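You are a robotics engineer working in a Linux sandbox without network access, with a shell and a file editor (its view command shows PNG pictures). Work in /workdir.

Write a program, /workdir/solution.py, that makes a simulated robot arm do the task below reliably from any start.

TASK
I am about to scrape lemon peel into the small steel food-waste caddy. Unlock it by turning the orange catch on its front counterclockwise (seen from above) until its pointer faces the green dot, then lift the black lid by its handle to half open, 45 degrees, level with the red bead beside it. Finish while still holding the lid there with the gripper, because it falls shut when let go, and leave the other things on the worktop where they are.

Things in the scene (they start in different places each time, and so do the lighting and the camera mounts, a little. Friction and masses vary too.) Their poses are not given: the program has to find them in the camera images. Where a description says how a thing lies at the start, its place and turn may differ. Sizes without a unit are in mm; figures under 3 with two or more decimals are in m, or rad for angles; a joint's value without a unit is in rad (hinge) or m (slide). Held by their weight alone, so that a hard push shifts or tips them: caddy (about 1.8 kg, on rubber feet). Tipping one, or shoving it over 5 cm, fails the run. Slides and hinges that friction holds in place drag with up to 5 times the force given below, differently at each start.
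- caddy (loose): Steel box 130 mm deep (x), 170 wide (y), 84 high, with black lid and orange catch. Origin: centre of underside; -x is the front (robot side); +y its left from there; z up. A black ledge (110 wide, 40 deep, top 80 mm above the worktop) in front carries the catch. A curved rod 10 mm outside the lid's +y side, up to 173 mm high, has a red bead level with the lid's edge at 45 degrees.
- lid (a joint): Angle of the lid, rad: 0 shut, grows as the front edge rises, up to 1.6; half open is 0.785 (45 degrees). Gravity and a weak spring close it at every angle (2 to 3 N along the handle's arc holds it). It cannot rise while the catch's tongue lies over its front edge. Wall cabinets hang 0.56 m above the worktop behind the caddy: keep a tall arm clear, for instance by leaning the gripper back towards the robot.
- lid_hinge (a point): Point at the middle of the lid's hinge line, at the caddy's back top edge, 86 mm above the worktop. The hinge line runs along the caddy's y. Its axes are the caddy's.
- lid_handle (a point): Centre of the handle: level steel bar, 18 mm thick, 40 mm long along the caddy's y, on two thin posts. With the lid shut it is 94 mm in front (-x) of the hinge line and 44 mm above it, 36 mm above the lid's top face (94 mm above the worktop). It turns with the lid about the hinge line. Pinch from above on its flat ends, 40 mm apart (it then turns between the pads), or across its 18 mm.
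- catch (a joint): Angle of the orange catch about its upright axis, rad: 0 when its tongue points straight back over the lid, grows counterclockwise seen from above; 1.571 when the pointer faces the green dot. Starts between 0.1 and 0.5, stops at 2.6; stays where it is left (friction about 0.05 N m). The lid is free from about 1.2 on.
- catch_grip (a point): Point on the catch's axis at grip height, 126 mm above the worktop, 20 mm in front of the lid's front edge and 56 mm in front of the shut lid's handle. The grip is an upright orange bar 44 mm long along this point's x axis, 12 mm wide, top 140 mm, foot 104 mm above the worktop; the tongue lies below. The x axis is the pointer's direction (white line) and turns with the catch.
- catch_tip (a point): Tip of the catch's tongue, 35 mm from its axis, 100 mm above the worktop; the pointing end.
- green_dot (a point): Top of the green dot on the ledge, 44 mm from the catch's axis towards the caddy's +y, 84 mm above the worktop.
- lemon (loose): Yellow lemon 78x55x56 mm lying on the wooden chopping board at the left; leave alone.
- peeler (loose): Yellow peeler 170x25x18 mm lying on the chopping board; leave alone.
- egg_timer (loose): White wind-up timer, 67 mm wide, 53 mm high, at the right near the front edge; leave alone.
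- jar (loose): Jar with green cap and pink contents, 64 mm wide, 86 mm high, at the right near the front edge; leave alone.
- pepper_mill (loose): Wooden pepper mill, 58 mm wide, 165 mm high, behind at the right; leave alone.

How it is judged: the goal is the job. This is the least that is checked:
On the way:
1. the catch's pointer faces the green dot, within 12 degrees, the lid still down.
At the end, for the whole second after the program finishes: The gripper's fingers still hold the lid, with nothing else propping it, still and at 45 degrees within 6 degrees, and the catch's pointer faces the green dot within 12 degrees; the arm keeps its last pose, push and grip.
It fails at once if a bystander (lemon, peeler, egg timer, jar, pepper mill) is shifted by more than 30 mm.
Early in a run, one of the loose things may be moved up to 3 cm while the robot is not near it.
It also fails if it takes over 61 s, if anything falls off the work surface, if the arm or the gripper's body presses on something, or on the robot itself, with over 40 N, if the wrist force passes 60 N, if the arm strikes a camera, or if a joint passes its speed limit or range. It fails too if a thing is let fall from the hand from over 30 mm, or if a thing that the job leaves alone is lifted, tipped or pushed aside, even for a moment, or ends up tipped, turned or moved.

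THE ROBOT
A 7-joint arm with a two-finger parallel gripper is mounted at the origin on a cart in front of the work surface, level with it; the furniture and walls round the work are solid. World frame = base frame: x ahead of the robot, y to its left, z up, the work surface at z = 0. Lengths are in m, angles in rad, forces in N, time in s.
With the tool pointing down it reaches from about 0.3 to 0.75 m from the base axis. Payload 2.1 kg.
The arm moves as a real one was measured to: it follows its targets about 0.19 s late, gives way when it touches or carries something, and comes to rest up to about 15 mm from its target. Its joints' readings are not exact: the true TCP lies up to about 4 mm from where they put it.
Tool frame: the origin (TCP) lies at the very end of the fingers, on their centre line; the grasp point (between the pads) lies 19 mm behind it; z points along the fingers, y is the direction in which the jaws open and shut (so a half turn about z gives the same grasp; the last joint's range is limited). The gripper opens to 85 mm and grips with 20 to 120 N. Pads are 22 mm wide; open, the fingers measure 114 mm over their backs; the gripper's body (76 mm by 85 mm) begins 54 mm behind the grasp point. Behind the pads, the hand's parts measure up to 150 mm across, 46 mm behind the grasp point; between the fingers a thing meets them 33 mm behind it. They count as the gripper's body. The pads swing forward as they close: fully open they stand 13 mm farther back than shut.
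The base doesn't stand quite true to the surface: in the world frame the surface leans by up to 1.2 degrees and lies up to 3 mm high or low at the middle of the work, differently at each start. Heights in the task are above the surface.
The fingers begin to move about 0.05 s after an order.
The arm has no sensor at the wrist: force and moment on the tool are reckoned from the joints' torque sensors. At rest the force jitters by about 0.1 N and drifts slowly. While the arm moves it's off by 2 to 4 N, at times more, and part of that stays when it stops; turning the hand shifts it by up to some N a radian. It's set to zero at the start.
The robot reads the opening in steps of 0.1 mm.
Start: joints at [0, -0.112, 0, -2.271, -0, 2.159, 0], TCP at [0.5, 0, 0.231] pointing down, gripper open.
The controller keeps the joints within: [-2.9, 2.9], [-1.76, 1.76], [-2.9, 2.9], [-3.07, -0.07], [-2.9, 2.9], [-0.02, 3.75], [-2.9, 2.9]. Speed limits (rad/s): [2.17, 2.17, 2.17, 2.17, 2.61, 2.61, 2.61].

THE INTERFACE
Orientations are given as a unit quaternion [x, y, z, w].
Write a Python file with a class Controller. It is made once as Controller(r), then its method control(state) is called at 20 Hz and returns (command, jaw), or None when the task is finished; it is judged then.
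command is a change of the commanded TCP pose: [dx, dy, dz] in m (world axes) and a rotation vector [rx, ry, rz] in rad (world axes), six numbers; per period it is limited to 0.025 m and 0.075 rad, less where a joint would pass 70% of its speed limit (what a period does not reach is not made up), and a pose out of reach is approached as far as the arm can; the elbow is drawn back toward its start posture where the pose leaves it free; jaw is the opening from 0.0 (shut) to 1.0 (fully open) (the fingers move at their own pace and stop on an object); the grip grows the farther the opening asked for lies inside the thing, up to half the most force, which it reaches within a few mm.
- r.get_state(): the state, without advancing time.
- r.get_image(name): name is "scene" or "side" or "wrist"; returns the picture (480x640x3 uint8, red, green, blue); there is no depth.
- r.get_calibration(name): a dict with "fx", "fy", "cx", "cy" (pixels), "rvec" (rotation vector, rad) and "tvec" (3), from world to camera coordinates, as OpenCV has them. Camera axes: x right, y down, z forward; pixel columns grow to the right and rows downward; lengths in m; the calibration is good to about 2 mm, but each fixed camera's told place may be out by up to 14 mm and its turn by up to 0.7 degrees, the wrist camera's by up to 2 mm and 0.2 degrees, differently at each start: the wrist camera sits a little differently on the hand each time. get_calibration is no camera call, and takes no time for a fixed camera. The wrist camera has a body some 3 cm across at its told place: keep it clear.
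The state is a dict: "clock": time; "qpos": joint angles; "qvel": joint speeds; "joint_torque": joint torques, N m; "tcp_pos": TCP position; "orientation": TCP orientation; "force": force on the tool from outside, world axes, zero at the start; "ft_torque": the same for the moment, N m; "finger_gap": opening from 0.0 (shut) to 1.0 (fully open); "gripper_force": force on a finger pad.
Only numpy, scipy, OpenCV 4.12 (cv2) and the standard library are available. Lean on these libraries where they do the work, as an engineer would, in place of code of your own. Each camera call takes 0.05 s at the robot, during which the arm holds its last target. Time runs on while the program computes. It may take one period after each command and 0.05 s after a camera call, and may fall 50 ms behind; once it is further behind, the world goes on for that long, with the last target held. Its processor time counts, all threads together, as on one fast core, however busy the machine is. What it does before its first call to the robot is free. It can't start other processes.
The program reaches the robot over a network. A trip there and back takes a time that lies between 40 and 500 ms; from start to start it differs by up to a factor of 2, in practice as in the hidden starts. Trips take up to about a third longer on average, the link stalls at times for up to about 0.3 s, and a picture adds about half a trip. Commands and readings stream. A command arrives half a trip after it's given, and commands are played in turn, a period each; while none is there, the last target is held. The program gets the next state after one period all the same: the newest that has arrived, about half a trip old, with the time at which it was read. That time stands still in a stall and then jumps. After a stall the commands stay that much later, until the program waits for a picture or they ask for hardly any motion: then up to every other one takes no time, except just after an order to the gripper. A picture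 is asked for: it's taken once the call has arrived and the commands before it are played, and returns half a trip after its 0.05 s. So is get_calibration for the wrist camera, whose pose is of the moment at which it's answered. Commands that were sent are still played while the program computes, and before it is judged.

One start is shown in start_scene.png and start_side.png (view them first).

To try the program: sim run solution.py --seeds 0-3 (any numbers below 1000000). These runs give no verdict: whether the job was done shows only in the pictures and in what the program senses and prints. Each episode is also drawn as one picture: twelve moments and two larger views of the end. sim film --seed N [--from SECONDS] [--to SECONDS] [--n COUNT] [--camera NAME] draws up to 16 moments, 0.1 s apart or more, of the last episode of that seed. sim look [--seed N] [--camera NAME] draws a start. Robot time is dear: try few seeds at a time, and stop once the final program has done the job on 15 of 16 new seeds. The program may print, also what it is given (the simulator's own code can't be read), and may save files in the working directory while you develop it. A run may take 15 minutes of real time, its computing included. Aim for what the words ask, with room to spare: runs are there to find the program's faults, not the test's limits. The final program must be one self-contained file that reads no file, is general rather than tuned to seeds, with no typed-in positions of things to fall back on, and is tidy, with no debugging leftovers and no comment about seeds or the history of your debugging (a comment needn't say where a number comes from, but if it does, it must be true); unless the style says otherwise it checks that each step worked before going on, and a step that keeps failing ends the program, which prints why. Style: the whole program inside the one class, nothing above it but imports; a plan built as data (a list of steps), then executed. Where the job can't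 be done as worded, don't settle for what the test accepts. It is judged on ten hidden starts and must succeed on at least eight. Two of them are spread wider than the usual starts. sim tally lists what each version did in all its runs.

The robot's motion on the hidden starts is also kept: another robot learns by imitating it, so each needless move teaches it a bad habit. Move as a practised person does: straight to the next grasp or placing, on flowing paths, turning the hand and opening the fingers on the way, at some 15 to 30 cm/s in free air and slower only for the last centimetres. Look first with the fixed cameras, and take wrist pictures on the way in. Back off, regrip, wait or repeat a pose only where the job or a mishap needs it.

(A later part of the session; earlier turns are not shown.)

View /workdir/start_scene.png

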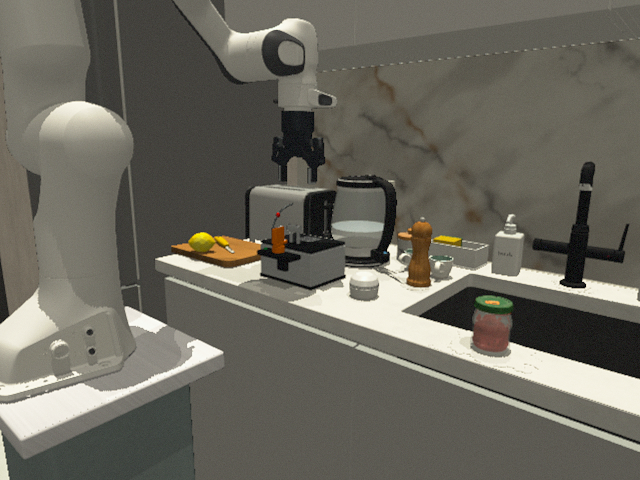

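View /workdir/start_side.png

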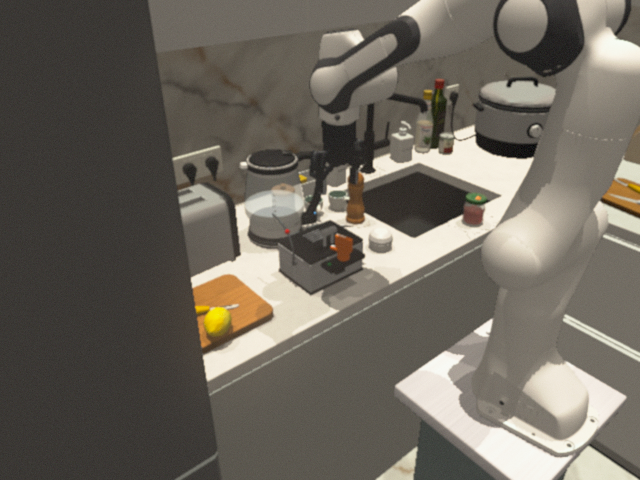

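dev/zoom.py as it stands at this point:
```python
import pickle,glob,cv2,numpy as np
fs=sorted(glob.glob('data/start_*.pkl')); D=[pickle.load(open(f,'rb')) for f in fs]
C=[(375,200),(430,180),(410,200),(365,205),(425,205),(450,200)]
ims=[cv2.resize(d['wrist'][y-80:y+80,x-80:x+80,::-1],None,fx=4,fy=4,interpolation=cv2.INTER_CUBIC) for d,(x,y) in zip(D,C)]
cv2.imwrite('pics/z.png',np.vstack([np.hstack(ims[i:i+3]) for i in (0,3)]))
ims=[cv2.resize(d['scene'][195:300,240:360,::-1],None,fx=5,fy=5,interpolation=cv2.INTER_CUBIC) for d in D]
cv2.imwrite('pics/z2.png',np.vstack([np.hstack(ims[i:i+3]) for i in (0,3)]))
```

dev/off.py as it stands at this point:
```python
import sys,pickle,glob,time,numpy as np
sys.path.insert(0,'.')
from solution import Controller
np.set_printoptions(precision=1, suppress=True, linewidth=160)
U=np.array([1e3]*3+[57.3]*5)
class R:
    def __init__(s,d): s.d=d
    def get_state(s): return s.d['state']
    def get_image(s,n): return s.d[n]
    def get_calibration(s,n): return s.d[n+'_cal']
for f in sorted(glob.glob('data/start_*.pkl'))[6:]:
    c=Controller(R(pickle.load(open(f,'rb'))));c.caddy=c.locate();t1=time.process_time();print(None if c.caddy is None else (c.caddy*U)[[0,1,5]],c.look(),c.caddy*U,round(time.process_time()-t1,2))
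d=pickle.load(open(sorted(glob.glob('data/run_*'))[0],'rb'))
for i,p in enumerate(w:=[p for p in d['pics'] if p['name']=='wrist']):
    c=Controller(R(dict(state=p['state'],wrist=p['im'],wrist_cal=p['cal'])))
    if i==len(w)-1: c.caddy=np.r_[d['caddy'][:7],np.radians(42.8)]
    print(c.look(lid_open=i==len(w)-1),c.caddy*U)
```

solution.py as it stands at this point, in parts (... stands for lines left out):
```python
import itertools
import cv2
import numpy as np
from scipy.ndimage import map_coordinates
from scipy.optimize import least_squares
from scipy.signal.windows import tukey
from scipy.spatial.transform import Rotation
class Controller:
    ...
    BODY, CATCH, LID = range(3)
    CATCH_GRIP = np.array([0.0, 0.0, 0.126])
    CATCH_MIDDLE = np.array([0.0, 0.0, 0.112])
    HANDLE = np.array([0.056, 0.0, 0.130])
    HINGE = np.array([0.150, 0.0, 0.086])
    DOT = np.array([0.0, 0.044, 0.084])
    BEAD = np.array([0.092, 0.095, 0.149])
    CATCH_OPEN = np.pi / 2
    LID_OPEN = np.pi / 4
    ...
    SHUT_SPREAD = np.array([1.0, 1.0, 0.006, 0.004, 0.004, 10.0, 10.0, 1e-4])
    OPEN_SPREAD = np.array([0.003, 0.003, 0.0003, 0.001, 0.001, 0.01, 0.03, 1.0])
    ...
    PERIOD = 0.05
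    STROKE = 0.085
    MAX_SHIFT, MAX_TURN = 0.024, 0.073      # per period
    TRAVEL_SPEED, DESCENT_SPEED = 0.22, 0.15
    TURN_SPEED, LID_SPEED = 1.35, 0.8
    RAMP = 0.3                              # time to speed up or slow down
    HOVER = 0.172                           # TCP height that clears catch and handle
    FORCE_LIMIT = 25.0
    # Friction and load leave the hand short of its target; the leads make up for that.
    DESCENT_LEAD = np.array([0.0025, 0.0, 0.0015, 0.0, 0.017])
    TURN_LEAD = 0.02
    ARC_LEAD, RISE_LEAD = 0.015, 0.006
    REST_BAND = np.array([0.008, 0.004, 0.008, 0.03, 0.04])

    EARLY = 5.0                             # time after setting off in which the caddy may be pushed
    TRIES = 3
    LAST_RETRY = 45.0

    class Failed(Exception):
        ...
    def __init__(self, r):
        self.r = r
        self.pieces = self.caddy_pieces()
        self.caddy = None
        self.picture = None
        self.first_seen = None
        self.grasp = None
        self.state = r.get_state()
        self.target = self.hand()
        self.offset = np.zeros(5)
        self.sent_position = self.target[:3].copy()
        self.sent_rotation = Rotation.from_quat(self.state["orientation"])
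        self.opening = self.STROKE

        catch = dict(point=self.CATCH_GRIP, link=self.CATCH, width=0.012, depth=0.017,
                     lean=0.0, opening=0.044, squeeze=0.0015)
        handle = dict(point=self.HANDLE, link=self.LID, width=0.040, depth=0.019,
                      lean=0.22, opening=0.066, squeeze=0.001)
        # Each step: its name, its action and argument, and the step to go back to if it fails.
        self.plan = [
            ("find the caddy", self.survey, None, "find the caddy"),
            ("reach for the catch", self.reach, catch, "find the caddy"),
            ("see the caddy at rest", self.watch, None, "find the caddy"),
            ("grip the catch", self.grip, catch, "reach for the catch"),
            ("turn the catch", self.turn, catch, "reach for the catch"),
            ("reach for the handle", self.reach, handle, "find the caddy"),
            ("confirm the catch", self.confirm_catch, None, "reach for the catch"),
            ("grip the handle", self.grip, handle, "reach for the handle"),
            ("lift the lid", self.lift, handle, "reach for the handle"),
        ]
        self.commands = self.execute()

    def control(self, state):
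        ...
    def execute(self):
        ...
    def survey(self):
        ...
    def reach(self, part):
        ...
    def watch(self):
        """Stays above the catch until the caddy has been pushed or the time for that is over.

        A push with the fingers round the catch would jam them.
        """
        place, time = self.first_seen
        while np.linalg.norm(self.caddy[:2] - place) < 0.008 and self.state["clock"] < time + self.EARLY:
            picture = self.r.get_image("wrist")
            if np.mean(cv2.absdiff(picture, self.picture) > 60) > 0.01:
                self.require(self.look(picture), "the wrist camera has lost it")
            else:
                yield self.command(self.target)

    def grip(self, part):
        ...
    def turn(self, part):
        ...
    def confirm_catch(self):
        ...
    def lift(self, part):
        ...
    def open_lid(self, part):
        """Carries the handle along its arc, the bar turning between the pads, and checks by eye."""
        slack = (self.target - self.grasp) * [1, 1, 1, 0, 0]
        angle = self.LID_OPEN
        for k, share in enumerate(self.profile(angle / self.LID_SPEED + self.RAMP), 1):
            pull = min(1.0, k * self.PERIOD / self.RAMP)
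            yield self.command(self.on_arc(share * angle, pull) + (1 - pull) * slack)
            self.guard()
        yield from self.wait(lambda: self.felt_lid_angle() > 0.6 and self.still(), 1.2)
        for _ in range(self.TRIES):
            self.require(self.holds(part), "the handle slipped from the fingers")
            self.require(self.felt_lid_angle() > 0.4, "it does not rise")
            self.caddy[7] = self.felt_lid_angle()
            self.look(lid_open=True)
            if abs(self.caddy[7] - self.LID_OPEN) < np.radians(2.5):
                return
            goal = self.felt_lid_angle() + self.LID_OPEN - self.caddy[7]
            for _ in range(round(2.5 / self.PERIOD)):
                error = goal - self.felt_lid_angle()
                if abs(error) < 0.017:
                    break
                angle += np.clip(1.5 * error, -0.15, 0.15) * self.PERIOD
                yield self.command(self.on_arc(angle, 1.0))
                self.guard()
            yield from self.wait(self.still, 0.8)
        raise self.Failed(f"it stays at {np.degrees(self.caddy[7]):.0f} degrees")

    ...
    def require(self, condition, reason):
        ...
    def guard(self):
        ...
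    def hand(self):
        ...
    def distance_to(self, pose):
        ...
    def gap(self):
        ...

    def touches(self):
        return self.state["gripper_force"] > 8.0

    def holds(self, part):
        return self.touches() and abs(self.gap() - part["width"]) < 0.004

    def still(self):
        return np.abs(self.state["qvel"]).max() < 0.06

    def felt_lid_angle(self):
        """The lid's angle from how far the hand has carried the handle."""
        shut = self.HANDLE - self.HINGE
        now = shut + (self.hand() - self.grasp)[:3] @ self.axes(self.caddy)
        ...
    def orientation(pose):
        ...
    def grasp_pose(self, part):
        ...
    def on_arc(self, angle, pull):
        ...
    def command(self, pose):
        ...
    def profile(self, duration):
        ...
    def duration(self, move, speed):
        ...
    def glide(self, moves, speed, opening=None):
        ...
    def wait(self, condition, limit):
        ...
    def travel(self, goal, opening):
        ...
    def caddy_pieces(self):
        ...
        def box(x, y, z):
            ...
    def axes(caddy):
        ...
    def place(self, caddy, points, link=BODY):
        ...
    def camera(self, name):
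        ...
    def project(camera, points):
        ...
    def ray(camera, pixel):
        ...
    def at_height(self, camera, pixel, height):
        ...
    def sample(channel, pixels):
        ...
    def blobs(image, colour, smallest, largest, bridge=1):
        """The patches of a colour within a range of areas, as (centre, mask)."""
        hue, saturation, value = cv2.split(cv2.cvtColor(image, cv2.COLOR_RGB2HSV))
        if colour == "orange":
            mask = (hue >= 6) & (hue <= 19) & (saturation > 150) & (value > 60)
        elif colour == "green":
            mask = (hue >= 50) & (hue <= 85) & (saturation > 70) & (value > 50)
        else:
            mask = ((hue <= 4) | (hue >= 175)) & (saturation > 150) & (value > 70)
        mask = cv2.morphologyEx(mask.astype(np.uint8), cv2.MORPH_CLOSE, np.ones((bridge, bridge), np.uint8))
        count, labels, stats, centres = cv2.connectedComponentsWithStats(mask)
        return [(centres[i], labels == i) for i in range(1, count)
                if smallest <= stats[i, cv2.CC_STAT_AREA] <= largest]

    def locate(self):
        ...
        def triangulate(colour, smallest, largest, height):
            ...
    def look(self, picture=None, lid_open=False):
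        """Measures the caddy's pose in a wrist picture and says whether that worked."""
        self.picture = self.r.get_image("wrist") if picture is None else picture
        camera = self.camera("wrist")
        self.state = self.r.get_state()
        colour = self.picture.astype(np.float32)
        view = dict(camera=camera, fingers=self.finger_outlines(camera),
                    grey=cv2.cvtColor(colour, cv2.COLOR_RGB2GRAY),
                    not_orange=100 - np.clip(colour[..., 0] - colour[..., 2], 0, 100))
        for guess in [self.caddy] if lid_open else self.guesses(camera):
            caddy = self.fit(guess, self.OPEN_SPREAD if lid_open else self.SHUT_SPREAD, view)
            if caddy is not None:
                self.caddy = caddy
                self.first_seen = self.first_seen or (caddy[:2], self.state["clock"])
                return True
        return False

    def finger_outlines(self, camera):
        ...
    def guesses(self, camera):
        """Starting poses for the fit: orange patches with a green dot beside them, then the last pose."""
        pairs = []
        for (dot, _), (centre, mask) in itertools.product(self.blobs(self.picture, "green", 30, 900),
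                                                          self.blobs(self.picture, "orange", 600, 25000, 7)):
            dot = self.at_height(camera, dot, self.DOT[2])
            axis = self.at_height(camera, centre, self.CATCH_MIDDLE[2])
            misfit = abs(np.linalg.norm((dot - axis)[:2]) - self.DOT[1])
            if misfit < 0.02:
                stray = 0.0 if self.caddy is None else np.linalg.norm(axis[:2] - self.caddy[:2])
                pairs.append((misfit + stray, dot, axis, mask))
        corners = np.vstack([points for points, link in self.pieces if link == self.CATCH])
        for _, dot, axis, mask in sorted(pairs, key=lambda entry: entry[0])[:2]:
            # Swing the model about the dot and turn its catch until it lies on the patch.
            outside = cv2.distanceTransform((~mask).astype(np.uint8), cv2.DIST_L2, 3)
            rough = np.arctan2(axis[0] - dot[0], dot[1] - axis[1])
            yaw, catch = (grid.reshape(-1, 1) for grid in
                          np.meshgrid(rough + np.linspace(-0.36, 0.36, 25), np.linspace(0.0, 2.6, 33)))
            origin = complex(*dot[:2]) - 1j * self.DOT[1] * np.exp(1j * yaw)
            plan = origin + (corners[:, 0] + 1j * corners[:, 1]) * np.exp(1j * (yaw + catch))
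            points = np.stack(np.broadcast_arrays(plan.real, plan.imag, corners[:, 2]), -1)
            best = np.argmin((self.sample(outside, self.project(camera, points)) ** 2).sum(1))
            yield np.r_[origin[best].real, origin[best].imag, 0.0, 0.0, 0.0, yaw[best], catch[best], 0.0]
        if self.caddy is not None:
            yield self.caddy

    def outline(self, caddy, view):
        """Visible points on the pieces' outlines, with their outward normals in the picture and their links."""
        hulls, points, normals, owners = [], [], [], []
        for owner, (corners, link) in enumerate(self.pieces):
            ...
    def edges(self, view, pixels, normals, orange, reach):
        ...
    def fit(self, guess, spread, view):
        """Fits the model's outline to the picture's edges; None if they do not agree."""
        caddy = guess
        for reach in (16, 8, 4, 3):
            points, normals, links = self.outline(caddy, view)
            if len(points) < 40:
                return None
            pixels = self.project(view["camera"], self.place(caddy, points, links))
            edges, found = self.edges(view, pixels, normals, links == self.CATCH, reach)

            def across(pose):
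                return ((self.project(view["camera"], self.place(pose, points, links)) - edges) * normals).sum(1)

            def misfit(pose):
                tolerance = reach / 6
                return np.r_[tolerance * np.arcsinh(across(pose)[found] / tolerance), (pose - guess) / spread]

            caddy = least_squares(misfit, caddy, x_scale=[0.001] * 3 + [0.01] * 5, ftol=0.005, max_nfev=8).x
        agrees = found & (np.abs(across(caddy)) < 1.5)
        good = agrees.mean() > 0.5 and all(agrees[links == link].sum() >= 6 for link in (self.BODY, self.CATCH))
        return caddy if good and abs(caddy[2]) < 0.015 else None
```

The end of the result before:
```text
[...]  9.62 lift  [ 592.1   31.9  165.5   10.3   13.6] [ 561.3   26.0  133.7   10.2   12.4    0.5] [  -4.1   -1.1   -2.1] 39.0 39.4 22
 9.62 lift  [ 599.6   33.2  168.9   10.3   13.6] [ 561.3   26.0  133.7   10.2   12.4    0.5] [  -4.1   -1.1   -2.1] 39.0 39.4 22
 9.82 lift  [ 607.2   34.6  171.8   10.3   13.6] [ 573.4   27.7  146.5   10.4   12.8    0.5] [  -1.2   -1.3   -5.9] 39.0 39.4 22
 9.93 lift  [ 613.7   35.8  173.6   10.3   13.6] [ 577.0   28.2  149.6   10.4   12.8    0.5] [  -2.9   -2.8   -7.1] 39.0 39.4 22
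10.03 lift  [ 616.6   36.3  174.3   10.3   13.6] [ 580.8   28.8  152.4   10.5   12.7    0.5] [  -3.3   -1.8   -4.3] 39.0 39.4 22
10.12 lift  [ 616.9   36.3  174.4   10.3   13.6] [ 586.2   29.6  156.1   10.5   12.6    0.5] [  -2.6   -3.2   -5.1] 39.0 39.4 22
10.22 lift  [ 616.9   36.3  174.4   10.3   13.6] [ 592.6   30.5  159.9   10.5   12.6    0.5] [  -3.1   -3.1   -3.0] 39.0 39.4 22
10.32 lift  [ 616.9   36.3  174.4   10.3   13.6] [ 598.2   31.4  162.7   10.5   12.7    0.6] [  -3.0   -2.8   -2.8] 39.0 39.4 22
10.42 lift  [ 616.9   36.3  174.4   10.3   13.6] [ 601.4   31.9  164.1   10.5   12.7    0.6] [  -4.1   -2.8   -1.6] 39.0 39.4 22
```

```bash
cd /workdir; python3 - <<'E'
s=open('solution.py').read()
def rep(a,b):
    global s
    assert s.count(a)==1,a
    s=s.replace(a,b)
rep("ARC_LEAD, RISE_LEAD = 0.015, 0.006","ARC_LEAD, RISE_LEAD = 0.017, 0.006")
rep("place) < 0.008 and","place) < 0.011 and")
rep("""            self.caddy[7] = self.felt_lid_angle()
            self.look(lid_open=True)
            if abs(self.caddy[7] - self.LID_OPEN) < np.radians(2.5):
                return
""","""            if not self.look(lid_open=True):
                print("The open lid is not clear in the picture; going by the hand's travel.")
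            if abs(self.caddy[7] - self.LID_OPEN) < np.radians(2.5) and self.still():
                yield from self.wait(lambda: self.still(0.015), 0.8)
                return
""")
rep("""    def still(self):
        return np.abs(self.state["qvel"]).max() < 0.06""","""    def still(self, speed=0.06):
        return np.abs(self.state["qvel"]).max() < speed""")
rep("""        colour = self.picture.astype""","""        if lid_open:
            self.caddy[7] = self.felt_lid_angle()
        colour = self.picture.astype""")
rep("""        self.r = r
""","""        cv2.setNumThreads(1)
        self.r = r
""")
open('solution.py','w').write(s)
E
mkdir -p data/looks; time (for s in $(seq 100 159); do p=$(sim look --seed $s --camera wrist | sed 's/picture: //'); mv $p data/looks/$s.png; done)
cat > dev/off2.py <<'E'
import sys,pickle,glob,time,cv2,numpy as np
sys.path.insert(0,'.')
from solution import Controller
np.set_printoptions(precision=1, suppress=True, linewidth=160)
U=np.array([1e3]*3+[57.3]*5)
d=pickle.load(open(sorted(glob.glob('data/start_*.pkl'))[0],'rb'))
class R:
    def get_state(s): return d['state']
    def get_calibration(s,n): return d[n+'_cal']
T=[]
for f in sorted(glob.glob('data/looks/*.png')):
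    im=cv2.imread(f)[:,:,::-1].copy();c=Controller(R());ok=c.look(im)
    hsv=cv2.cvtColor(im,cv2.COLOR_RGB2HSV);info=''
    if ok:
        cam=c.camera('wrist');u,v=c.project(cam,c.place(c.caddy,c.DOT)).round().astype(int);u2,v2=c.project(cam,c.place(c.caddy,[-.012,0,.14],1)).round().astype(int)
        info=(hsv[v,u],hsv[v2,u2])
        for P,l in c.pieces: cv2.polylines(im,[cv2.convexHull(np.round(c.project(cam,c.place(c.caddy,P,l))).astype(np.int32))],True,(0,255,255),1)
    print(f[-7:-4],ok,None if not ok else (c.caddy*U)[:7],*info);T.append(cv2.resize(im[50:370,160:600,::-1],(264,192),interpolation=cv2.INTER_AREA))
cv2.imwrite('pics/z.png',np.vstack([np.hstack(T[i:i+6]) for i in range(0,60,6)]))
E
OMP_NUM_THREADS=1 python3 dev/off2.py
```

View /workdir/pics/z.png

```text
100 True [452.1  20.4   0.   -0.1   0.3   3.8  24.5] [ 66 142 180] [ 13 193 228]
101 True [431.5  21.9  -3.2  -0.2  -0.4 -17.5  16.4] [ 68 164  92] [ 15 219 235]
102 True [438.8  91.   -2.7   0.5   0.1   1.1  21.8] [ 67 156 200] [ 16 203 244]
103 True [465.4 -79.8  -2.6  -0.3  -0.3  -6.6  24.8] [ 66 131 123] [ 12 185 182]
104 True [450.2  37.5   0.6   0.2   0.3  -8.2  14.1] [ 64  96 109] [ 11 180 163]
105 True [418.6  58.5   3.3  -0.2   0.4 -13.8  20.9] [ 67 160 183] [ 14 241 125]
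106 True [485.1 -39.9  -0.1  -0.4  -0.3  46.4  26.3] [ 65 139 176] [ 10 166 163]
107 True [470.8  16.2  -0.8  -0.5  -0.  -43.7  12.6] [ 69 166 192] [ 13 231 192]
108 True [435.5  77.6   1.    0.3  -0.1 -19.7  -2.5] [ 63 123 183] [ 16 172 243]
109 True [480.2 -52.7   3.9  -0.4  -0.3 -34.6  21. ] [ 68 163 102] [ 13 205 175]
110 True [444.2 -55.4   0.1  -0.1  -0.4  -8.8  16.1] [ 67 167 179] [ 16 226 245]
111 True [439.   14.    1.8  -0.3   0.2  12.8  23.6] [ 63 130 167] [ 12 192 183]
112 True [422.5  36.6  -4.1  -0.5  -0.1  10.7  11.6] [ 67 154 207] [ 17 210 242]
113 True [473.2  63.7   2.8   0.2   0.2  10.5  23.6] [ 69 161 185] [ 13 219 168]
114 True [442.4 -52.5  -2.7  -0.4  -0.1   0.2   9.5] [ 67 151 216] [ 12 214 210]
115 True [442.4   4.2  -3.4  -0.4   0.3  -4.2   5.9] [ 67 155 224] [ 13 216 190]
116 True [478.2  16.5   1.7  -0.1  -0.1  16.1  23.6] [ 67 157 115] [ 12 210 187]
117 True [448.8   7.6  -0.6   0.2   0.1   5.5  16.1] [ 67 177 195] [ 17 227 246]
118 True [488.3  21.4  -1.2   0.1  -0.2  12.2  16.7] [ 67 162 101] [ 13 226 196]
119 True [442.2  55.1   0.    0.3   0.  -25.3  26.5] [ 67 160 206] [ 14 222 161]
120 True [481.3 100.5  -5.4  -0.3   0.2 -14.8  12.8] [ 67 176 183] [ 19 209 228]
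121 True [476.4 122.1   0.2   0.1   0.  -29.   12. ] [ 14 206 230] [ 15 219 242]
122 True [444.9 -22.4  -1.4  -0.4  -0.1 -13.   25.7] [ 66 160 105] [ 13 221 159]
123 True [490.9 -92.6   3.1  -0.3   0.2 -29.9  26. ] [ 67 179 154] [ 14 231 234]
124 True [472.2 -13.6  -1.4  -0.1   0.5  -4.7  26.8] [ 69 174 101] [ 13 218 153]
125 True [450.4 -53.3  -1.5  -0.3  -0.2  27.4  21. ] [ 66 140 104] [ 13 224 166]
126 True [462.3 -68.7  -0.4  -0.4   0.3  29.1  24.4] [ 70 178  89] [ 13 218 195]
127 True [ 475.3 -118.9   -3.3   -0.5   -0.1   22.6   27.1] [ 68 161 207] [ 17 221 245]
128 True [473.8  28.4  -1.2   0.    0.3  18.4  27.1] [ 66 135 191] [ 10 155 130]
129 True [ 459.  -125.5    0.2   -0.3   -0.3    6.    22.4] [ 66 144 188] [ 14 178 243]
130 True [459.4 -74.9   2.1  -0.1  -0.  -43.7  16.6] [ 68 158 161] [ 14 187 235]
131 True [478.7 -44.8  -1.2  -0.2   0.2  20.9  21.8] [ 65 139 181] [ 11 200 173]
132 True [468.3   0.2   2.1  -0.3  -0.1  19.1  13. ] [ 67 165 111] [ 16 237 240]
133 True [428.2  39.5  -0.9  -0.3   0.1  -0.1  19.1] [ 68 173 122] [ 16 227 234]
134 True [432.9   9.9  -1.9   0.3   0.3  22.2   9.4] [ 63 120 130] [ 11 188 199]
135 True [435.5  52.5  -4.1  -0.8   0.3   2.7   7.9] [ 54 100 199] [ 12 162 239]
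136 True [449.6  40.   -1.7   0.1   0.1  13.    6. ] [ 63 124 121] [ 12 193 153]
137 True [453.1  43.4  -2.9  -0.1   0.1  29.1  -3.4] [ 66 142 201] [ 16 195 232]
138 True [423.3  34.   -3.4  -0.4   0.3  17.1  11.2] [ 69 168 179] [ 14 222 124]
139 True [441.4  28.7   3.2   0.4   0.3  19.1   5.4] [ 67 166 198] [ 13 221 170]
140 True [469.7  -9.1  -0.   -0.4   0.1 -25.5   6.5] [ 69 179 161] [ 15 228 239]
141 True [463.1  22.2   4.3  -0.    0.1 -25.9  17.9] [ 67 174 173] [ 17 223 246]
142 True [438.    1.2   0.6   0.3   0.2   6.7   9.5] [ 64 125  98] [ 12 185 157]
143 True [455.1 -29.8  -2.6   0.3  -0.1   1.2   7.1] [ 67 154 103] [ 13 222 161]
144 True [487.5  65.5   1.3   0.2   0.   13.4  18.2] [ 64 119 182] [ 15 189 228]
145 True [436.5 -57.    0.9  -0.5  -0.2  -0.5  25.5] [ 66 161 125] [ 19 195 233]
146 True [451.3  12.8  -1.3  -0.4   0.1  -0.8  27.9] [ 68 165 172] [ 17 199 247]
147 True [475.9 -45.3  -1.7  -0.3  -0.2   5.7  17.5] [ 66 160 180] [ 16 222 239]
148 True [471.1  18.6   1.4   0.2   0.2 -45.4  18.5] [ 65 146 206] [ 11 168 173]
149 True [467.8   1.8  -0.4   0.2   0.   29.4  15.5] [ 68 163 182] [ 13 219 168]
150 True [438.3  44.   -1.9  -0.7   0.1   0.7  21.7] [ 67 157 183] [ 15 203 230]
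151 True [480.3 -25.6  -2.2  -0.3  -0.3  -6.1  30.7] [ 67 151 174] [ 12 193 173]
152 True [464.4  30.7  -0.5   0.1   0.2  17.7  18.8] [ 66 167 133] [ 12 218 206]
153 True [460.5   9.9  -1.3   0.1   0.1  46.1   8. ] [ 65 144 193] [ 13 198 242]
154 True [423.2  27.   -1.1  -0.1   0.3 -16.2  26.2] [ 68 170 138] [ 14 217 200]
155 True [441.1  43.9   0.9   0.3   0.3  17.5  18.9] [ 67 170 214] [ 13 220 131]
156 True [435.4  60.3  -1.4  -0.5   0.1  -3.   13.5] [ 67 172 169] [ 15 227 244]
157 True [478.3 -32.9  -0.8  -0.2  -0.2 -13.2  14.2] [ 69 171 188] [ 15 211 239]
158 True [446.8  49.9   1.   -0.4   0.3 -11.1  14.4] [ 68 169 101] [ 13 216 162]
159 True [450.6  16.3  -4.6  -0.5  -0.1   7.7  16.8] [ 68 165  99] [ 12 216 162]

real	5m41.161s
user	0m2.482s
sys	0m1.239s
```

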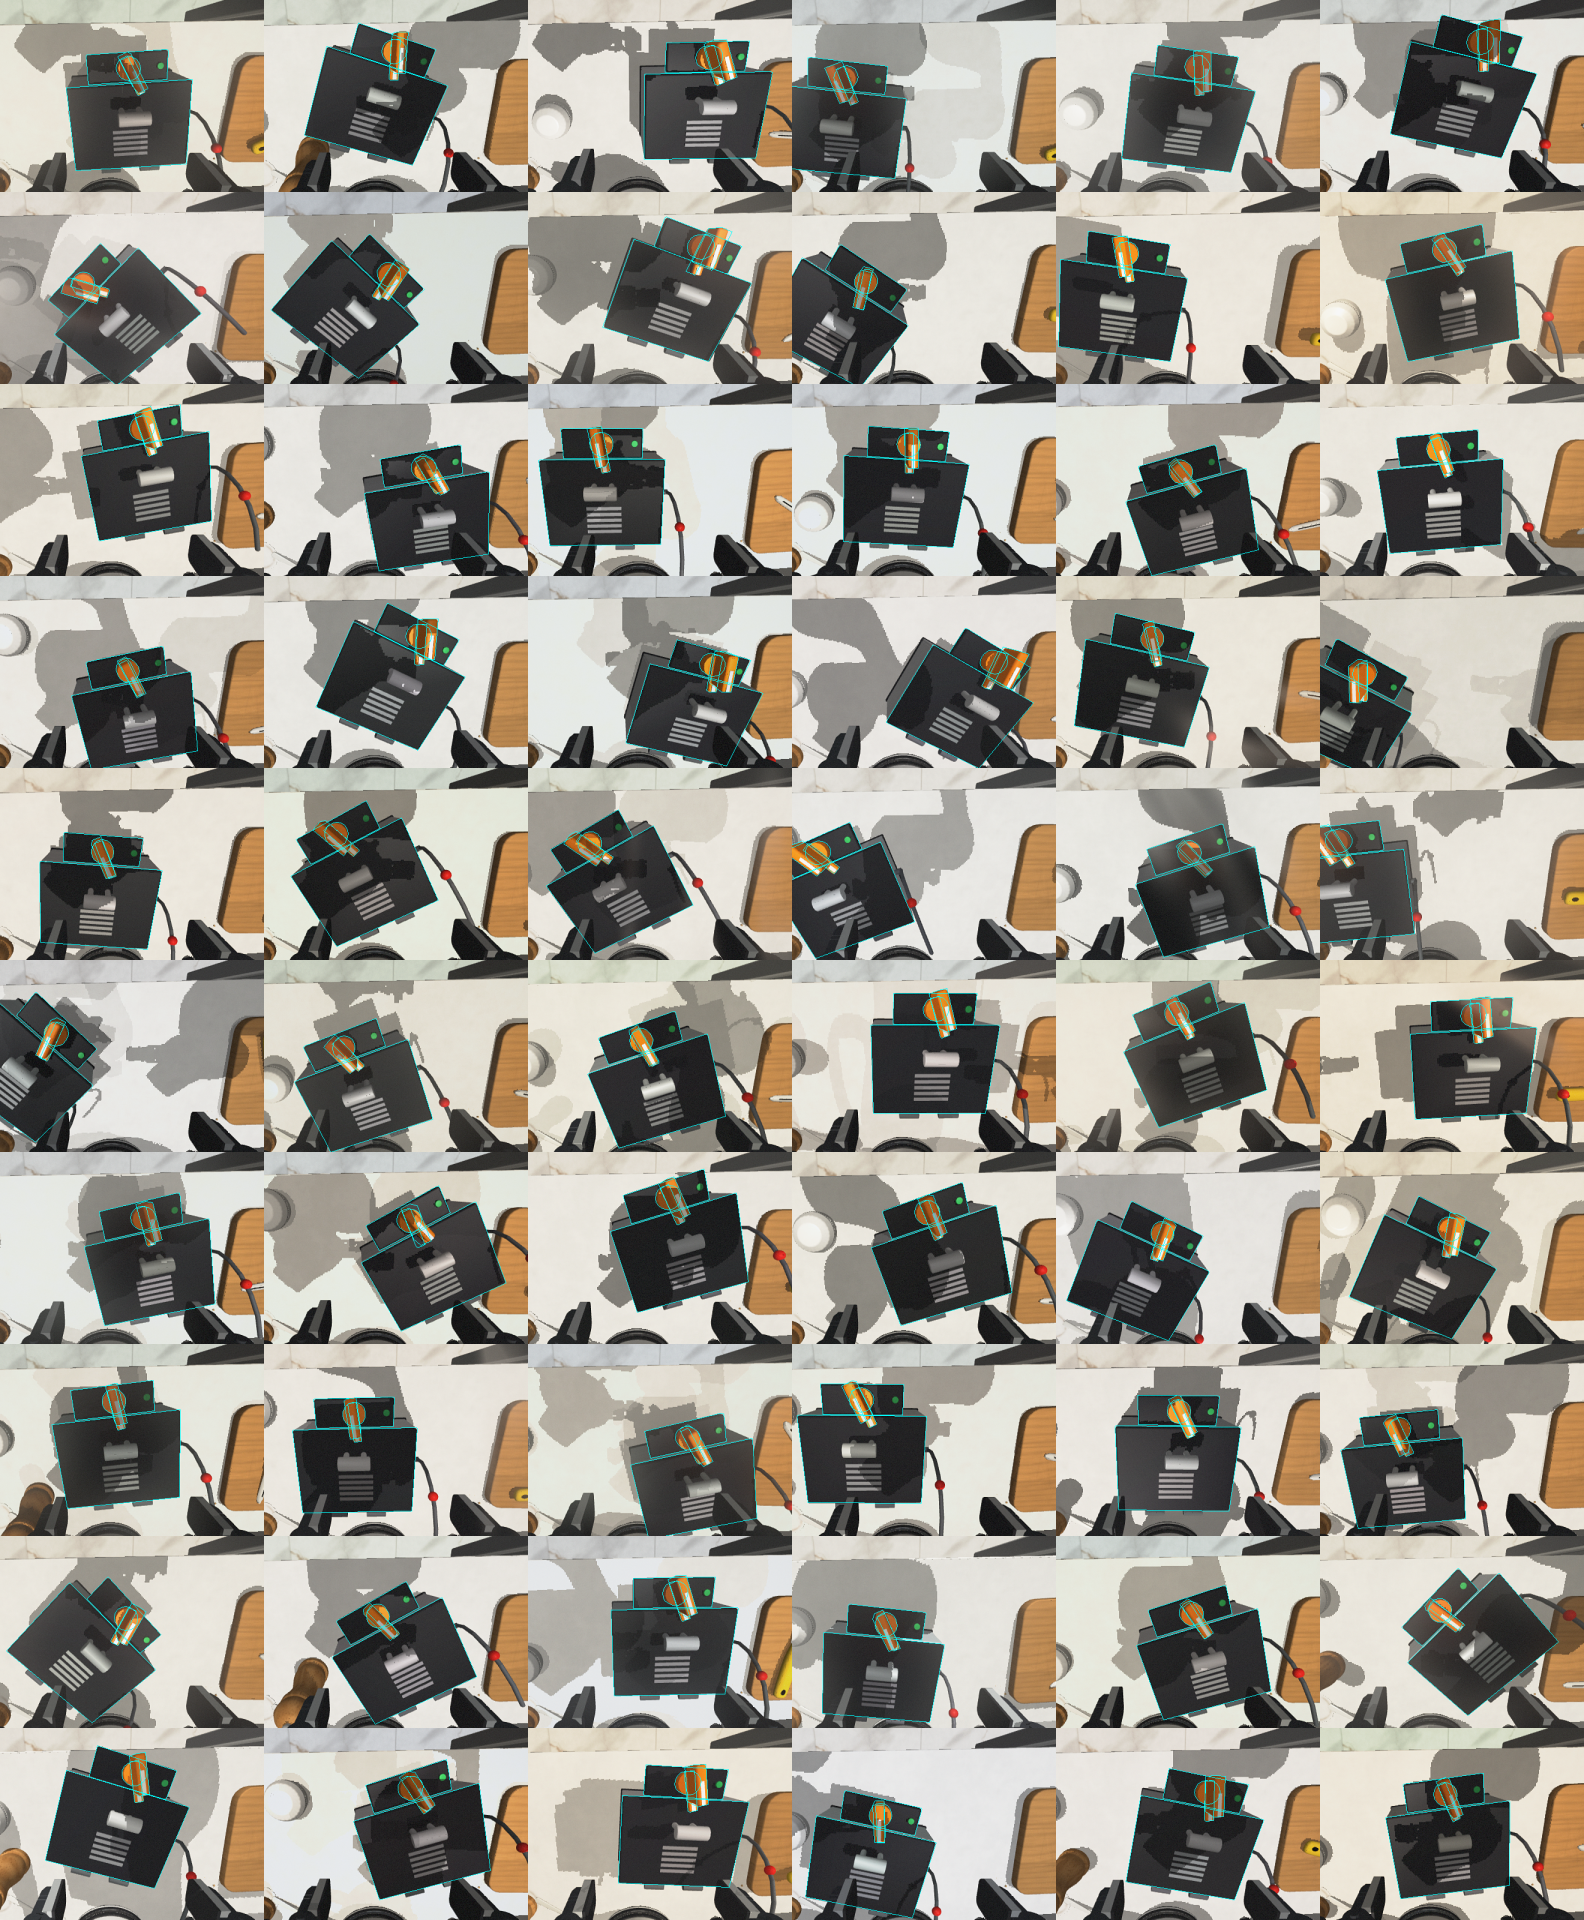

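```bash
cd /workdir; cat > dev/off3.py <<'E'
exec(open('dev/off2.py').read().split('T=[]')[0])
T=[]
for n in sys.argv[1:]:
    im=cv2.imread(f'data/looks/{n}.png')[:,:,::-1].copy();c=Controller(R());ok=c.look(im);cam=c.camera('wrist');cad=c.caddy;c.caddy=None
    print([g*U for g in c.guesses(cam)],cad*U)
    u,v=c.project(cam,c.place(cad,c.CATCH_MIDDLE)).astype(int)
    m=np.zeros(im.shape[:2],bool)
    for _,b in c.blobs(im,'orange',100,250000,7): m|=b
    big=cv2.resize(im,None,fx=4,fy=4)
    for P,l in c.pieces: cv2.polylines(big,[cv2.convexHull(np.round(c.project(cam,c.place(cad,P,l))*4+1.5).astype(np.int32))],True,(0,255,255),1)
    a=big[4*v-220:4*v+220,4*u-220:4*u+220,::-1];b=cv2.resize(m[v-55:v+55,u-55:u+55].astype(np.uint8)*255,None,fx=4,fy=4)
    T.append(np.vstack([a,np.dstack([b]*3)]))
cv2.imwrite('pics/z.png',np.hstack(T))
E
python3 dev/off3.py 108 137 121 135
```

View /workdir/pics/z.png

```text
[array([437.2,  77.8,   0. ,   0. ,   0. , -17.3,   4.7,   0. ])] [435.5  77.6   1.    0.3  -0.1 -19.7  -2.5   0. ]
[array([452.7,  42.7,   0. ,   0. ,   0. ,  29. ,  18.6,   0. ])] [453.1  43.4  -2.9  -0.1   0.1  29.1  -3.4   0. ]
[array([478.2, 124.3,   0. ,   0. ,   0. , -28. ,   9.3,   0. ])] [476.4 122.1   0.2   0.1   0.  -29.   12.    0. ]
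[array([437.8,  52.2,   0. ,   0. ,   0. ,   5.5,   4.7,   0. ])] [435.5  52.5  -4.1  -0.8   0.3   2.7   7.9  -0. ]
```

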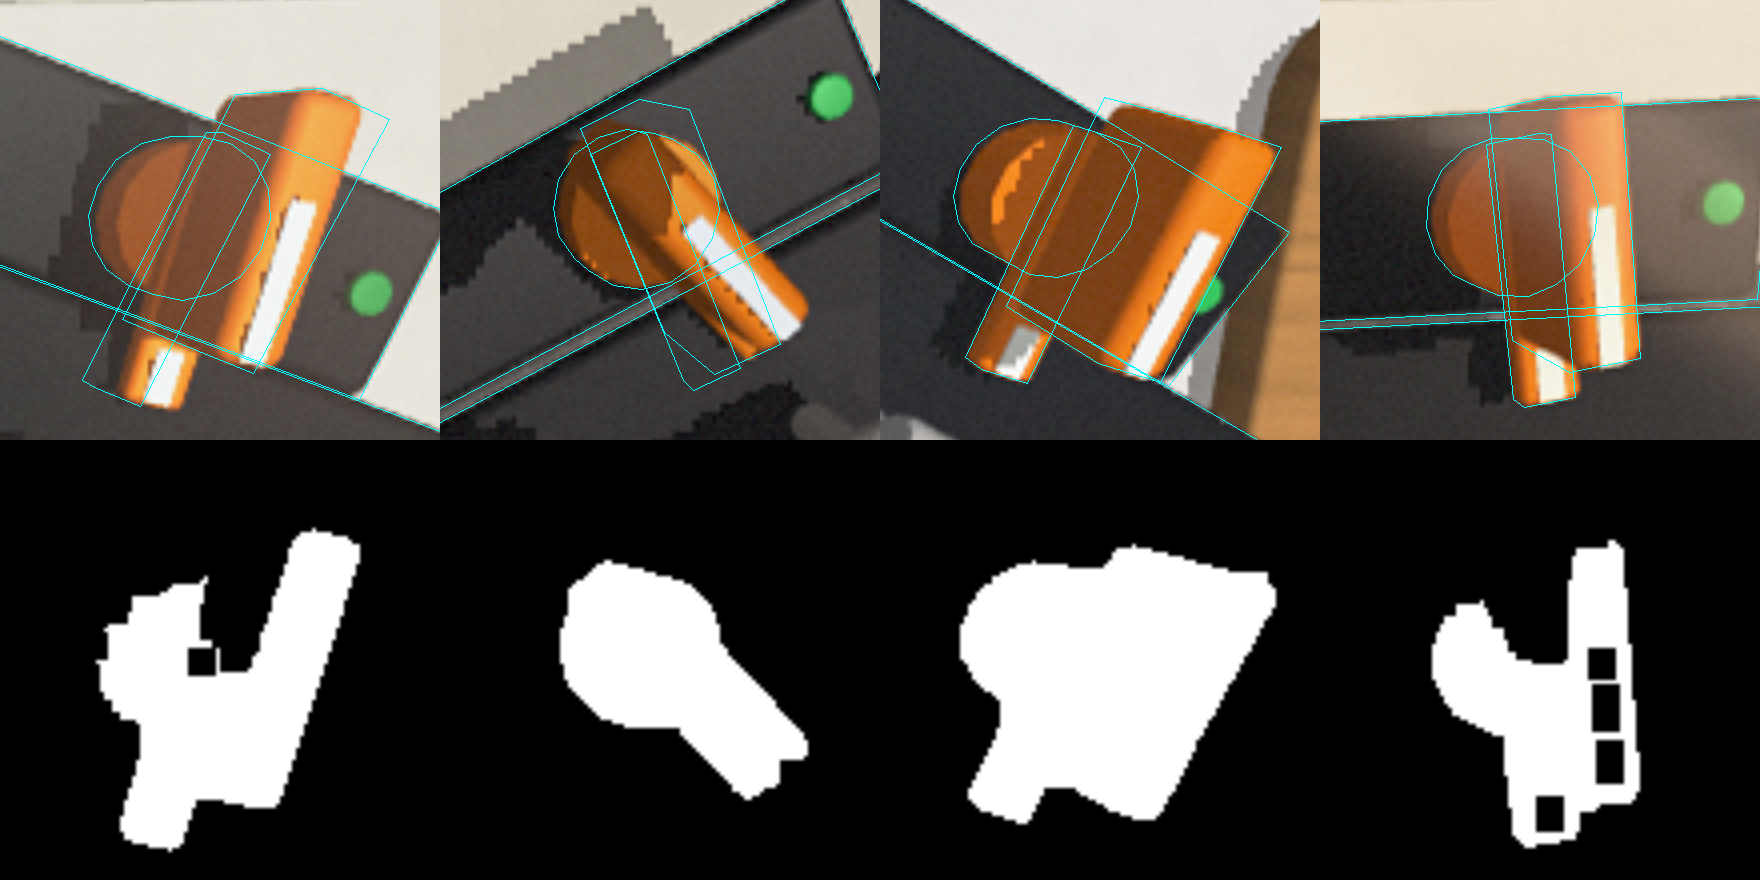

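```bash
cd /workdir; python3 - <<'E'
s=open('solution.py').read()
def rep(a,b):
    global s
    assert s.count(a)==1,a
    s=s.replace(a,b)
rep("""        colour = self.picture.astype(np.float32)
        view = dict(camera=camera, fingers=self.finger_outlines(camera),
                    grey=cv2.cvtColor(colour, cv2.COLOR_RGB2GRAY),
                    not_orange=100 - np.clip(colour[..., 0] - colour[..., 2], 0, 100))
""","""        # Closing paints over the white pointer line, whose edges are not the catch's.
        orange = cv2.morphologyEx(cv2.subtract(self.picture[..., 0], self.picture[..., 2]), cv2.MORPH_CLOSE,
                                  cv2.getStructuringElement(cv2.MORPH_ELLIPSE, (13, 13)))
        view = dict(camera=camera, fingers=self.finger_outlines(camera),
                    grey=cv2.cvtColor(self.picture, cv2.COLOR_RGB2GRAY).astype(np.float32),
                    not_orange=100.0 - np.minimum(orange, 100))
""")
rep("mask = (hue >= 6) & (hue <= 19) & (saturation > 150) & (value > 60)","mask = (hue >= 6) & (hue <= 21) & (saturation > 125) & (value > 60)")
rep("mask = (hue >= 50) & (hue <= 85) & (saturation > 70) & (value > 50)","mask = (hue >= 45) & (hue <= 85) & (saturation > 60) & (value > 50)")
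rep('''then the last pose."""
        pairs = []
        for (dot, _), (centre, mask) in itertools.product(self.blobs(self.picture, "green", 30, 900),
                                                          self.blobs(self.picture, "orange", 600, 25000, 7)):
            dot = self.at_height(camera, dot, self.DOT[2])
            axis = self.at_height(camera, centre, self.CATCH_MIDDLE[2])
''','''then the last pose."""
        dots = [self.at_height(camera, centre, self.DOT[2])
                for centre, _ in self.blobs(self.picture, "green", 30, 900)]
        patches = [(self.at_height(camera, centre, self.CATCH_MIDDLE[2]), mask)
                   for centre, mask in self.blobs(self.picture, "orange", 600, 25000, 9)]
        pairs = []
        for dot, (axis, mask) in itertools.product(dots, patches):
''')
rep("""            yield self.caddy

""","""            yield self.caddy
            for axis, _ in patches:
                if np.linalg.norm(axis[:2] - self.caddy[:2]) < 0.05:
                    yield np.r_[axis[:2], self.caddy[2:]]

""")
rep("""        good = agrees.mean() > 0.5 and all(agrees[links == link].sum() >= 6 for link in (self.BODY, self.CATCH))
""","""        groups = [agrees, agrees[links == self.BODY], agrees[links == self.CATCH]]
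        good = all(group.sum() >= max(6, 0.5 * len(group)) for group in groups)
""")
open('solution.py','w').write(s)
open('dev/sol_dbg.py','w').write(s.replace("        good = all(group","        print('   ',[(int(g.sum()),len(g)) for g in groups+[agrees[links==2]]],end='')\n        good = all(group"))
E
sed -i 's/from solution import/from sol_dbg import/' dev/off2.py dev/off.py
cat > dev/off4.py <<'E'
exec(open('dev/off.py').read().split('for f in')[0])
for f in sorted(glob.glob('data/run_*')):
  d=pickle.load(open(f,'rb'))
  for p in d['pics']:
    if p['name']=='wrist' and 'old' in p:
        c=Controller(R(dict(state=p['state'],wrist=p['im'],wrist_cal=p['cal'])));c.caddy=p['old'];c.grasp=d['grasp']
        print(c.look(**p['k']),c.caddy*U)
E
export OMP_NUM_THREADS=1; python3 dev/off2.py | cut -c1-110; python3 dev/off.py 2>&1 | head -12; python3 dev/off4.py
```

```text
    [(106, 119), (27, 29), (26, 29), (53, 61)]100 True [452.1  20.4  -0.   -0.    0.3   3.8  25.4] [ 66 142 18
    [(147, 153), (29, 29), (44, 48), (74, 76)]101 True [431.6  21.9  -3.2  -0.1  -0.4 -17.5  16.4] [ 68 164  9
    [(141, 148), (26, 26), (51, 55), (64, 67)]102 True [438.9  91.   -2.8   0.5   0.1   1.1  21.8] [ 67 156 20
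    [(131, 138), (28, 31), (46, 48), (57, 59)]103 True [465.5 -79.8  -2.7  -0.3  -0.3  -6.5  24.8] [ 66 131 12
    [(131, 139), (25, 26), (43, 48), (63, 65)]104 True [450.2  37.5   0.6   0.3   0.3  -8.2  14.1] [ 64  96 10
    [(163, 176), (29, 29), (60, 66), (74, 81)]105 True [418.6  58.5   3.3  -0.2   0.4 -13.8  20.9] [ 67 160 18
    [(124, 148), (24, 27), (45, 49), (55, 72)]106 True [485.1 -39.9  -0.1  -0.4  -0.3  46.4  26.3] [ 65 139 17
    [(134, 144), (25, 26), (44, 48), (65, 70)]107 True [470.8  16.1  -0.9  -0.5  -0.  -43.7  12.7] [ 69 166 19
    [(150, 168), (28, 28), (58, 64), (64, 76)]108 True [436.   78.2   0.    0.5  -0.3 -19.5   9. ] [ 63 123 18
    [(145, 152), (46, 47), (26, 27), (73, 78)]109 True [480.2 -52.7   3.9  -0.4  -0.3 -34.6  20.9] [ 68 163 10
    [(129, 136), (28, 30), (34, 39), (67, 67)]110 True [444.2 -55.4  -0.   -0.1  -0.4  -8.7  16.1] [ 67 167 17
    [(130, 139), (29, 31), (31, 32), (70, 76)]111 True [439.1  14.    1.7  -0.3   0.1  12.8  23.6] [ 63 130 16
    [(150, 157), (28, 29), (48, 51), (74, 77)]112 True [422.5  36.6  -4.1  -0.5  -0.1  10.7  11.7] [ 67 154 20
    [(145, 155), (44, 45), (31, 32), (70, 78)]113 True [473.2  63.7   2.7   0.2   0.2  10.5  23.5] [ 69 161 18
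    [(124, 133), (27, 27), (30, 38), (67, 68)]114 True [442.5 -52.5  -2.7  -0.4  -0.1   0.2   9.5] [ 67 151 21
    [(128, 134), (25, 27), (34, 36), (69, 71)]115 True [442.4   4.2  -3.5  -0.4   0.3  -4.2   5.9] [ 67 155 22
    [(149, 155), (46, 47), (25, 25), (78, 83)]116 True [478.2  16.5   1.7  -0.1  -0.1  16.1  23.4] [ 67 154 11
    [(124, 125), (28, 28), (31, 31), (65, 66)]117 True [448.9   7.8  -0.8   0.3   0.1   5.5  17.4] [ 67 177 19
    [(161, 163), (45, 45), (38, 38), (78, 80)]118 True [488.3  21.5  -1.3   0.1  -0.2  12.2  16.7] [ 67 162 10
    [(155, 163), (27, 27), (47, 54), (81, 82)]119 True [442.2  55.1  -0.1   0.3  -0.1 -25.3  26.5] [ 67 160 20
    [(133, 139), (22, 22), (55, 58), (56, 59)]120 True [481.3 100.5  -5.5  -0.3   0.2 -14.8  12.8] [ 67 176 18
121 False None
    [(130, 135), (28, 30), (34, 36), (68, 69)]122 True [444.9 -22.4  -1.4  -0.4  -0.1 -13.   25.6] [ 66 160 10
    [(153, 154), (44, 44), (45, 45), (64, 65)]123 True [490.9 -92.6   3.   -0.3   0.2 -29.9  26. ] [ 67 179 15
    [(150, 152), (45, 45), (29, 30), (76, 77)]124 True [472.3 -13.6  -1.5  -0.1   0.5  -4.6  27.1] [ 69 174 10
    [(136, 144), (28, 28), (41, 46), (67, 70)]125 True [450.4 -53.3  -1.5  -0.3  -0.2  27.4  20.8] [ 66 140 10
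    [(133, 145), (26, 26), (42, 53), (65, 66)]126 True [462.4 -68.7  -0.5  -0.4   0.2  29.1  24.4] [ 70 178  8
    [(138, 142), (24, 24), (56, 60), (58, 58)]127 True [ 475.3 -118.9   -3.3   -0.5   -0.1   22.6   27.1] [ 68
    [(136, 158), (30, 47), (30, 30), (76, 81)]128 True [473.8  28.4  -1.3   0.    0.2  18.5  27.2] [ 66 135 19
    [(123, 147), (24, 25), (54, 62), (45, 60)]129 True [ 459.  -125.6    0.1   -0.2   -0.3    6.    22.2] [ 65
    [(153, 159), (48, 49), (28, 30), (77, 80)]130 True [459.4 -75.    2.   -0.1  -0.  -43.7  16.7] [ 68 158 16
    [(124, 135), (27, 29), (41, 45), (56, 61)]131 True [478.7 -44.8  -1.2  -0.3   0.2  20.9  21.8] [ 65 139 18
    [(141, 147), (40, 41), (26, 28), (75, 78)]132 True [468.3   0.3   2.1  -0.2  -0.1  19.1  13.3] [ 67 165 11
    [(153, 158), (28, 29), (48, 51), (77, 78)]133 True [428.2  39.5  -0.9  -0.3   0.1  -0.1  19.1] [ 68 173 12
    [(125, 142), (28, 30), (29, 32), (68, 80)]134 True [432.9  10.   -1.9   0.3   0.3  22.2   9.3] [ 63 120 13
    [(142, 150), (26, 27), (48, 52), (68, 71)]135 True [435.5  52.5  -4.1  -0.8   0.3   2.8   8. ] [ 54 100 19
    [(139, 143), (28, 29), (42, 44), (69, 70)]136 True [449.7  40.   -1.8   0.1   0.1  13.1   6. ] [ 63 124 12
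    [(157, 163), (45, 46), (28, 29), (84, 88)]137 True [453.1  43.2  -2.8  -0.3   0.1  29.1  18.5] [ 66 142 20
    [(152, 155), (27, 28), (46, 48), (79, 79)]138 True [423.3  34.   -3.4  -0.4   0.3  17.1  11.2] [ 69 168 17
    [(135, 139), (29, 29), (34, 37), (72, 73)]139 True [441.4  28.7   3.1   0.4   0.3  19.1   5.5] [ 67 166 19
    [(123, 129), (27, 28), (34, 35), (62, 66)]140 True [469.7  -9.1  -0.1  -0.4   0.  -25.5   6.8] [ 69 179 16
    [(136, 144), (25, 26), (45, 47), (66, 71)]141 True [463.1  22.3   4.2  -0.    0.1 -25.9  17.8] [ 67 174 17
    [(126, 132), (28, 30), (29, 31), (69, 71)]142 True [438.    1.2   0.6   0.3   0.2   6.7   9.3] [ 64 125  9
    [(123, 123), (28, 28), (32, 32), (63, 63)]143 True [455.1 -29.8  -2.6   0.3  -0.1   1.2   7.4] [ 67 154 10
    [(127, 147), (38, 45), (27, 28), (62, 74)]144 True [487.5  65.5   1.3   0.2   0.   13.4  18.3] [ 64 119 18
    [(134, 143), (30, 30), (35, 43), (69, 70)]145 True [436.5 -57.    0.9  -0.4  -0.2  -0.5  25.8] [ 66 161 12
    [(122, 128), (29, 29), (27, 29), (66, 70)]146 True [451.3  12.8  -1.2  -0.4   0.2  -0.8  27.8] [ 68 165 17
    [(125, 127), (30, 30), (35, 37), (60, 60)]147 True [475.9 -45.3  -1.8  -0.3  -0.2   5.7  17.4] [ 66 160 18
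    [(134, 143), (26, 26), (43, 47), (65, 70)]148 True [471.1  18.7   1.4   0.2   0.3 -45.4  18.6] [ 65 146 20
    [(144, 148), (37, 38), (28, 29), (79, 81)]149 True [467.9   1.8  -0.4   0.2  -0.   29.4  15.6] [ 68 163 18
    [(144, 148), (27, 27), (44, 48), (73, 73)]150 True [438.4  44.   -2.   -0.7   0.1   0.7  21.7] [ 67 157 18
    [(139, 150), (44, 45), (26, 30), (69, 75)]151 True [480.3 -25.6  -2.2  -0.3  -0.3  -6.   30.9] [ 67 151 17
    [(153, 155), (46, 46), (25, 25), (82, 84)]152 True [464.4  30.7  -0.5   0.1   0.2  17.7  18.9] [ 66 167 13
    [(145, 151), (36, 37), (29, 30), (80, 84)]153 True [460.5   9.9  -1.3   0.1   0.1  46.1   8.2] [ 65 144 19
    [(157, 160), (29, 29), (46, 49), (82, 82)]154 True [423.2  27.   -1.1  -0.1   0.3 -16.2  26.1] [ 68 170 13
    [(128, 138), (31, 31), (30, 35), (67, 72)]155 True [441.1  43.9   0.8   0.4   0.3  17.5  18.9] [ 67 170 21
    [(135, 154), (27, 27), (53, 56), (55, 71)]156 True [435.4  60.4  -1.4  -0.5   0.1  -3.   13.4] [ 67 172 16
    [(142, 151), (44, 45), (25, 27), (73, 79)]157 True [478.3 -32.9  -0.8  -0.1  -0.2 -13.2  13.8] [ 69 171 18
    [(143, 149), (27, 27), (46, 51), (70, 71)]158 True [446.8  49.9   0.9  -0.4   0.2 -11.1  14.4] [ 68 169 10
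    [(131, 133), (28, 28), (30, 31), (73, 74)]159 True [450.6  16.3  -4.6  -0.5  -0.1   7.7  16.8] [ 68 165  9
    [(149, 151), (36, 37), (35, 35), (78, 79)][467.4  14.9  21.7] True [462.4   7.8   3.1   0.   -0.   22.5  10.1   0. ] 0.08
    [(151, 159), (44, 44), (26, 32), (81, 83)][462.6  42.1   5.1] True [462.6  42.2   0.2  -0.    0.4   6.3  24.4   0. ] 0.07
    [(146, 149), (46, 47), (31, 31), (69, 71)][479.4  25.4   9.1] True [472.    3.7  -0.2   0.1  -0.    9.9  18.9   0. ] 0.07
    [(142, 152), (28, 28), (44, 51), (70, 73)][438.1  68.6  -9.3] True [438.4  60.5  -1.9   0.1  -0.2  -8.4  26.4   0. ] 0.07
    [(151, 163), (43, 45), (37, 40), (71, 78)][474.5  63.5  12.3] True [479.8  51.7   0.7  -0.2   0.3  13.2   8.1   0. ] 0.07
    [(140, 151), (25, 25), (53, 60), (62, 66)][469.   85.6 -22.9] True [465.5  81.3  -1.5   0.4   0.1 -21.6   7.9   0. ] 0.07
    [(143, 153), (29, 29), (43, 51), (71, 73)][434.3  76.1   4. ] True [432.2  63.4   4.9   0.1   0.5   5.1  28.4   0. ] 0.07
    [(131, 136), (30, 30), (36, 37), (65, 69)][449.8 -28.7  -0.8] True [442.8 -40.8   0.9   0.2  -0.2   1.2  10.6  -0. ] 0.07
    [(156, 170), (27, 27), (61, 66), (68, 77)][416.2  70.2 -12.4] True [417.8  80.9  -0.3  -0.    0.1 -11.3  22.5   0. ] 0.08
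    [(150, 175), (28, 28), (59, 66), (63, 81)][418.5  82.6 -10.8] True [416.5  57.1   0.6  -0.4   0.5  -9.1   7.9  -0. ] 0.07
    [(146, 149), (27, 27), (45, 48), (74, 74)][461.9  39.5 -34.1] True [453.4  20.5   1.1  -0.3   0.3 -31.5   8.    0. ] 0.07
    [(141, 150), (43, 44), (29, 32), (69, 74)][489.1 -40.7  -4.6] True [479.  -53.8  -3.1  -0.4  -0.1  -4.3  10.8   0. ] 0.06
    [(146, 149), (46, 47), (31, 31), (69, 71)]True [472.    3.7  -0.2   0.1   0.    9.9  19.    0. ]
    [(131, 135), (49, 51), (41, 43), (41, 41)]True [472.    5.9  -1.3   0.4   0.   10.3  19.6   0. ]
    [(105, 110), (40, 40), (42, 47), (23, 23)]True [486.7  16.1  -1.6   0.2   0.   10.   19.7   0. ]
    [(211, 222), (56, 57), (77, 83), (78, 82)]True [489.   15.   -0.8   0.4  -0.5  10.3  89.5   0. ]
    [(198, 239), (48, 49), (48, 48), (102, 142)]True [490.4  13.   -0.8   0.4  -0.4  10.3  89.3  44.1]
    [(144, 153), (28, 28), (45, 52), (71, 73)]True [438.4  60.5  -1.9   0.1  -0.2  -8.4  26.4   0. ]
    [(131, 137), (48, 48), (35, 40), (48, 49)]True [440.9  63.8  -2.1   0.1  -0.2  -8.2  26.3   0. ]
    [(136, 141), (49, 49), (37, 42), (50, 50)]True [440.2  63.7  -3.3   0.1  -0.3  -8.3  26.2   0. ]
    [(119, 121), (46, 46), (33, 33), (40, 42)]True [460.9  55.9  -2.6   0.   -0.1  -8.4  25.8   0. ]
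    [(195, 214), (54, 56), (67, 78), (74, 80)]True [462.7  54.8  -3.9   0.1  -1.2  -8.5  90.4   0. ]
    [(201, 239), (50, 50), (50, 51), (101, 138)]True [463.1  53.3  -3.7   0.1  -1.2  -8.4  89.5  43.2]
    [(152, 159), (44, 44), (26, 32), (82, 83)]True [462.6  42.2   0.1  -0.    0.4   6.3  24.5   0. ]
    [(136, 143), (50, 51), (38, 44), (48, 48)]True [464.4  44.3   0.6  -0.1   0.4   6.4  24.1   0. ]
    [(116, 122), (48, 49), (21, 25), (47, 48)]True [488.1  34.8  -0.   -0.2   0.2   6.3  25.6   0. ]
    [(211, 224), (57, 57), (76, 85), (78, 82)]True [487.4  32.9   0.5  -0.2   0.5   6.3  89.1   0. ]
    [(203, 252), (47, 49), (45, 46), (111, 157)]True [488.9  30.4   0.5  -0.3   0.6   6.6  88.5  43.8]
    [(147, 151), (36, 37), (35, 35), (76, 79)]True [462.3   7.8   3.1   0.   -0.   22.5  10.    0. ]
    [(127, 127), (53, 53), (43, 43), (31, 31)]True [462.9  10.    3.5   0.1   0.   22.8  10.4   0. ]
    [(125, 127), (52, 53), (41, 42), (32, 32)]True [462.2  10.    2.3   0.1   0.1  22.6  10.5   0. ]
    [(139, 143), (54, 56), (41, 43), (44, 44)]True [465.4  -6.9   2.7   0.1   0.1  22.6   9.9   0. ]
    [(213, 223), (57, 59), (74, 80), (82, 84)]True [466.4  -6.6   2.8   0.3  -0.3  22.4  90.5   0. ]
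    [(191, 240), (49, 50), (47, 50), (95, 140)]True [468.3  -8.6   2.9   0.2  -0.3  22.7  89.3  43.4]
```

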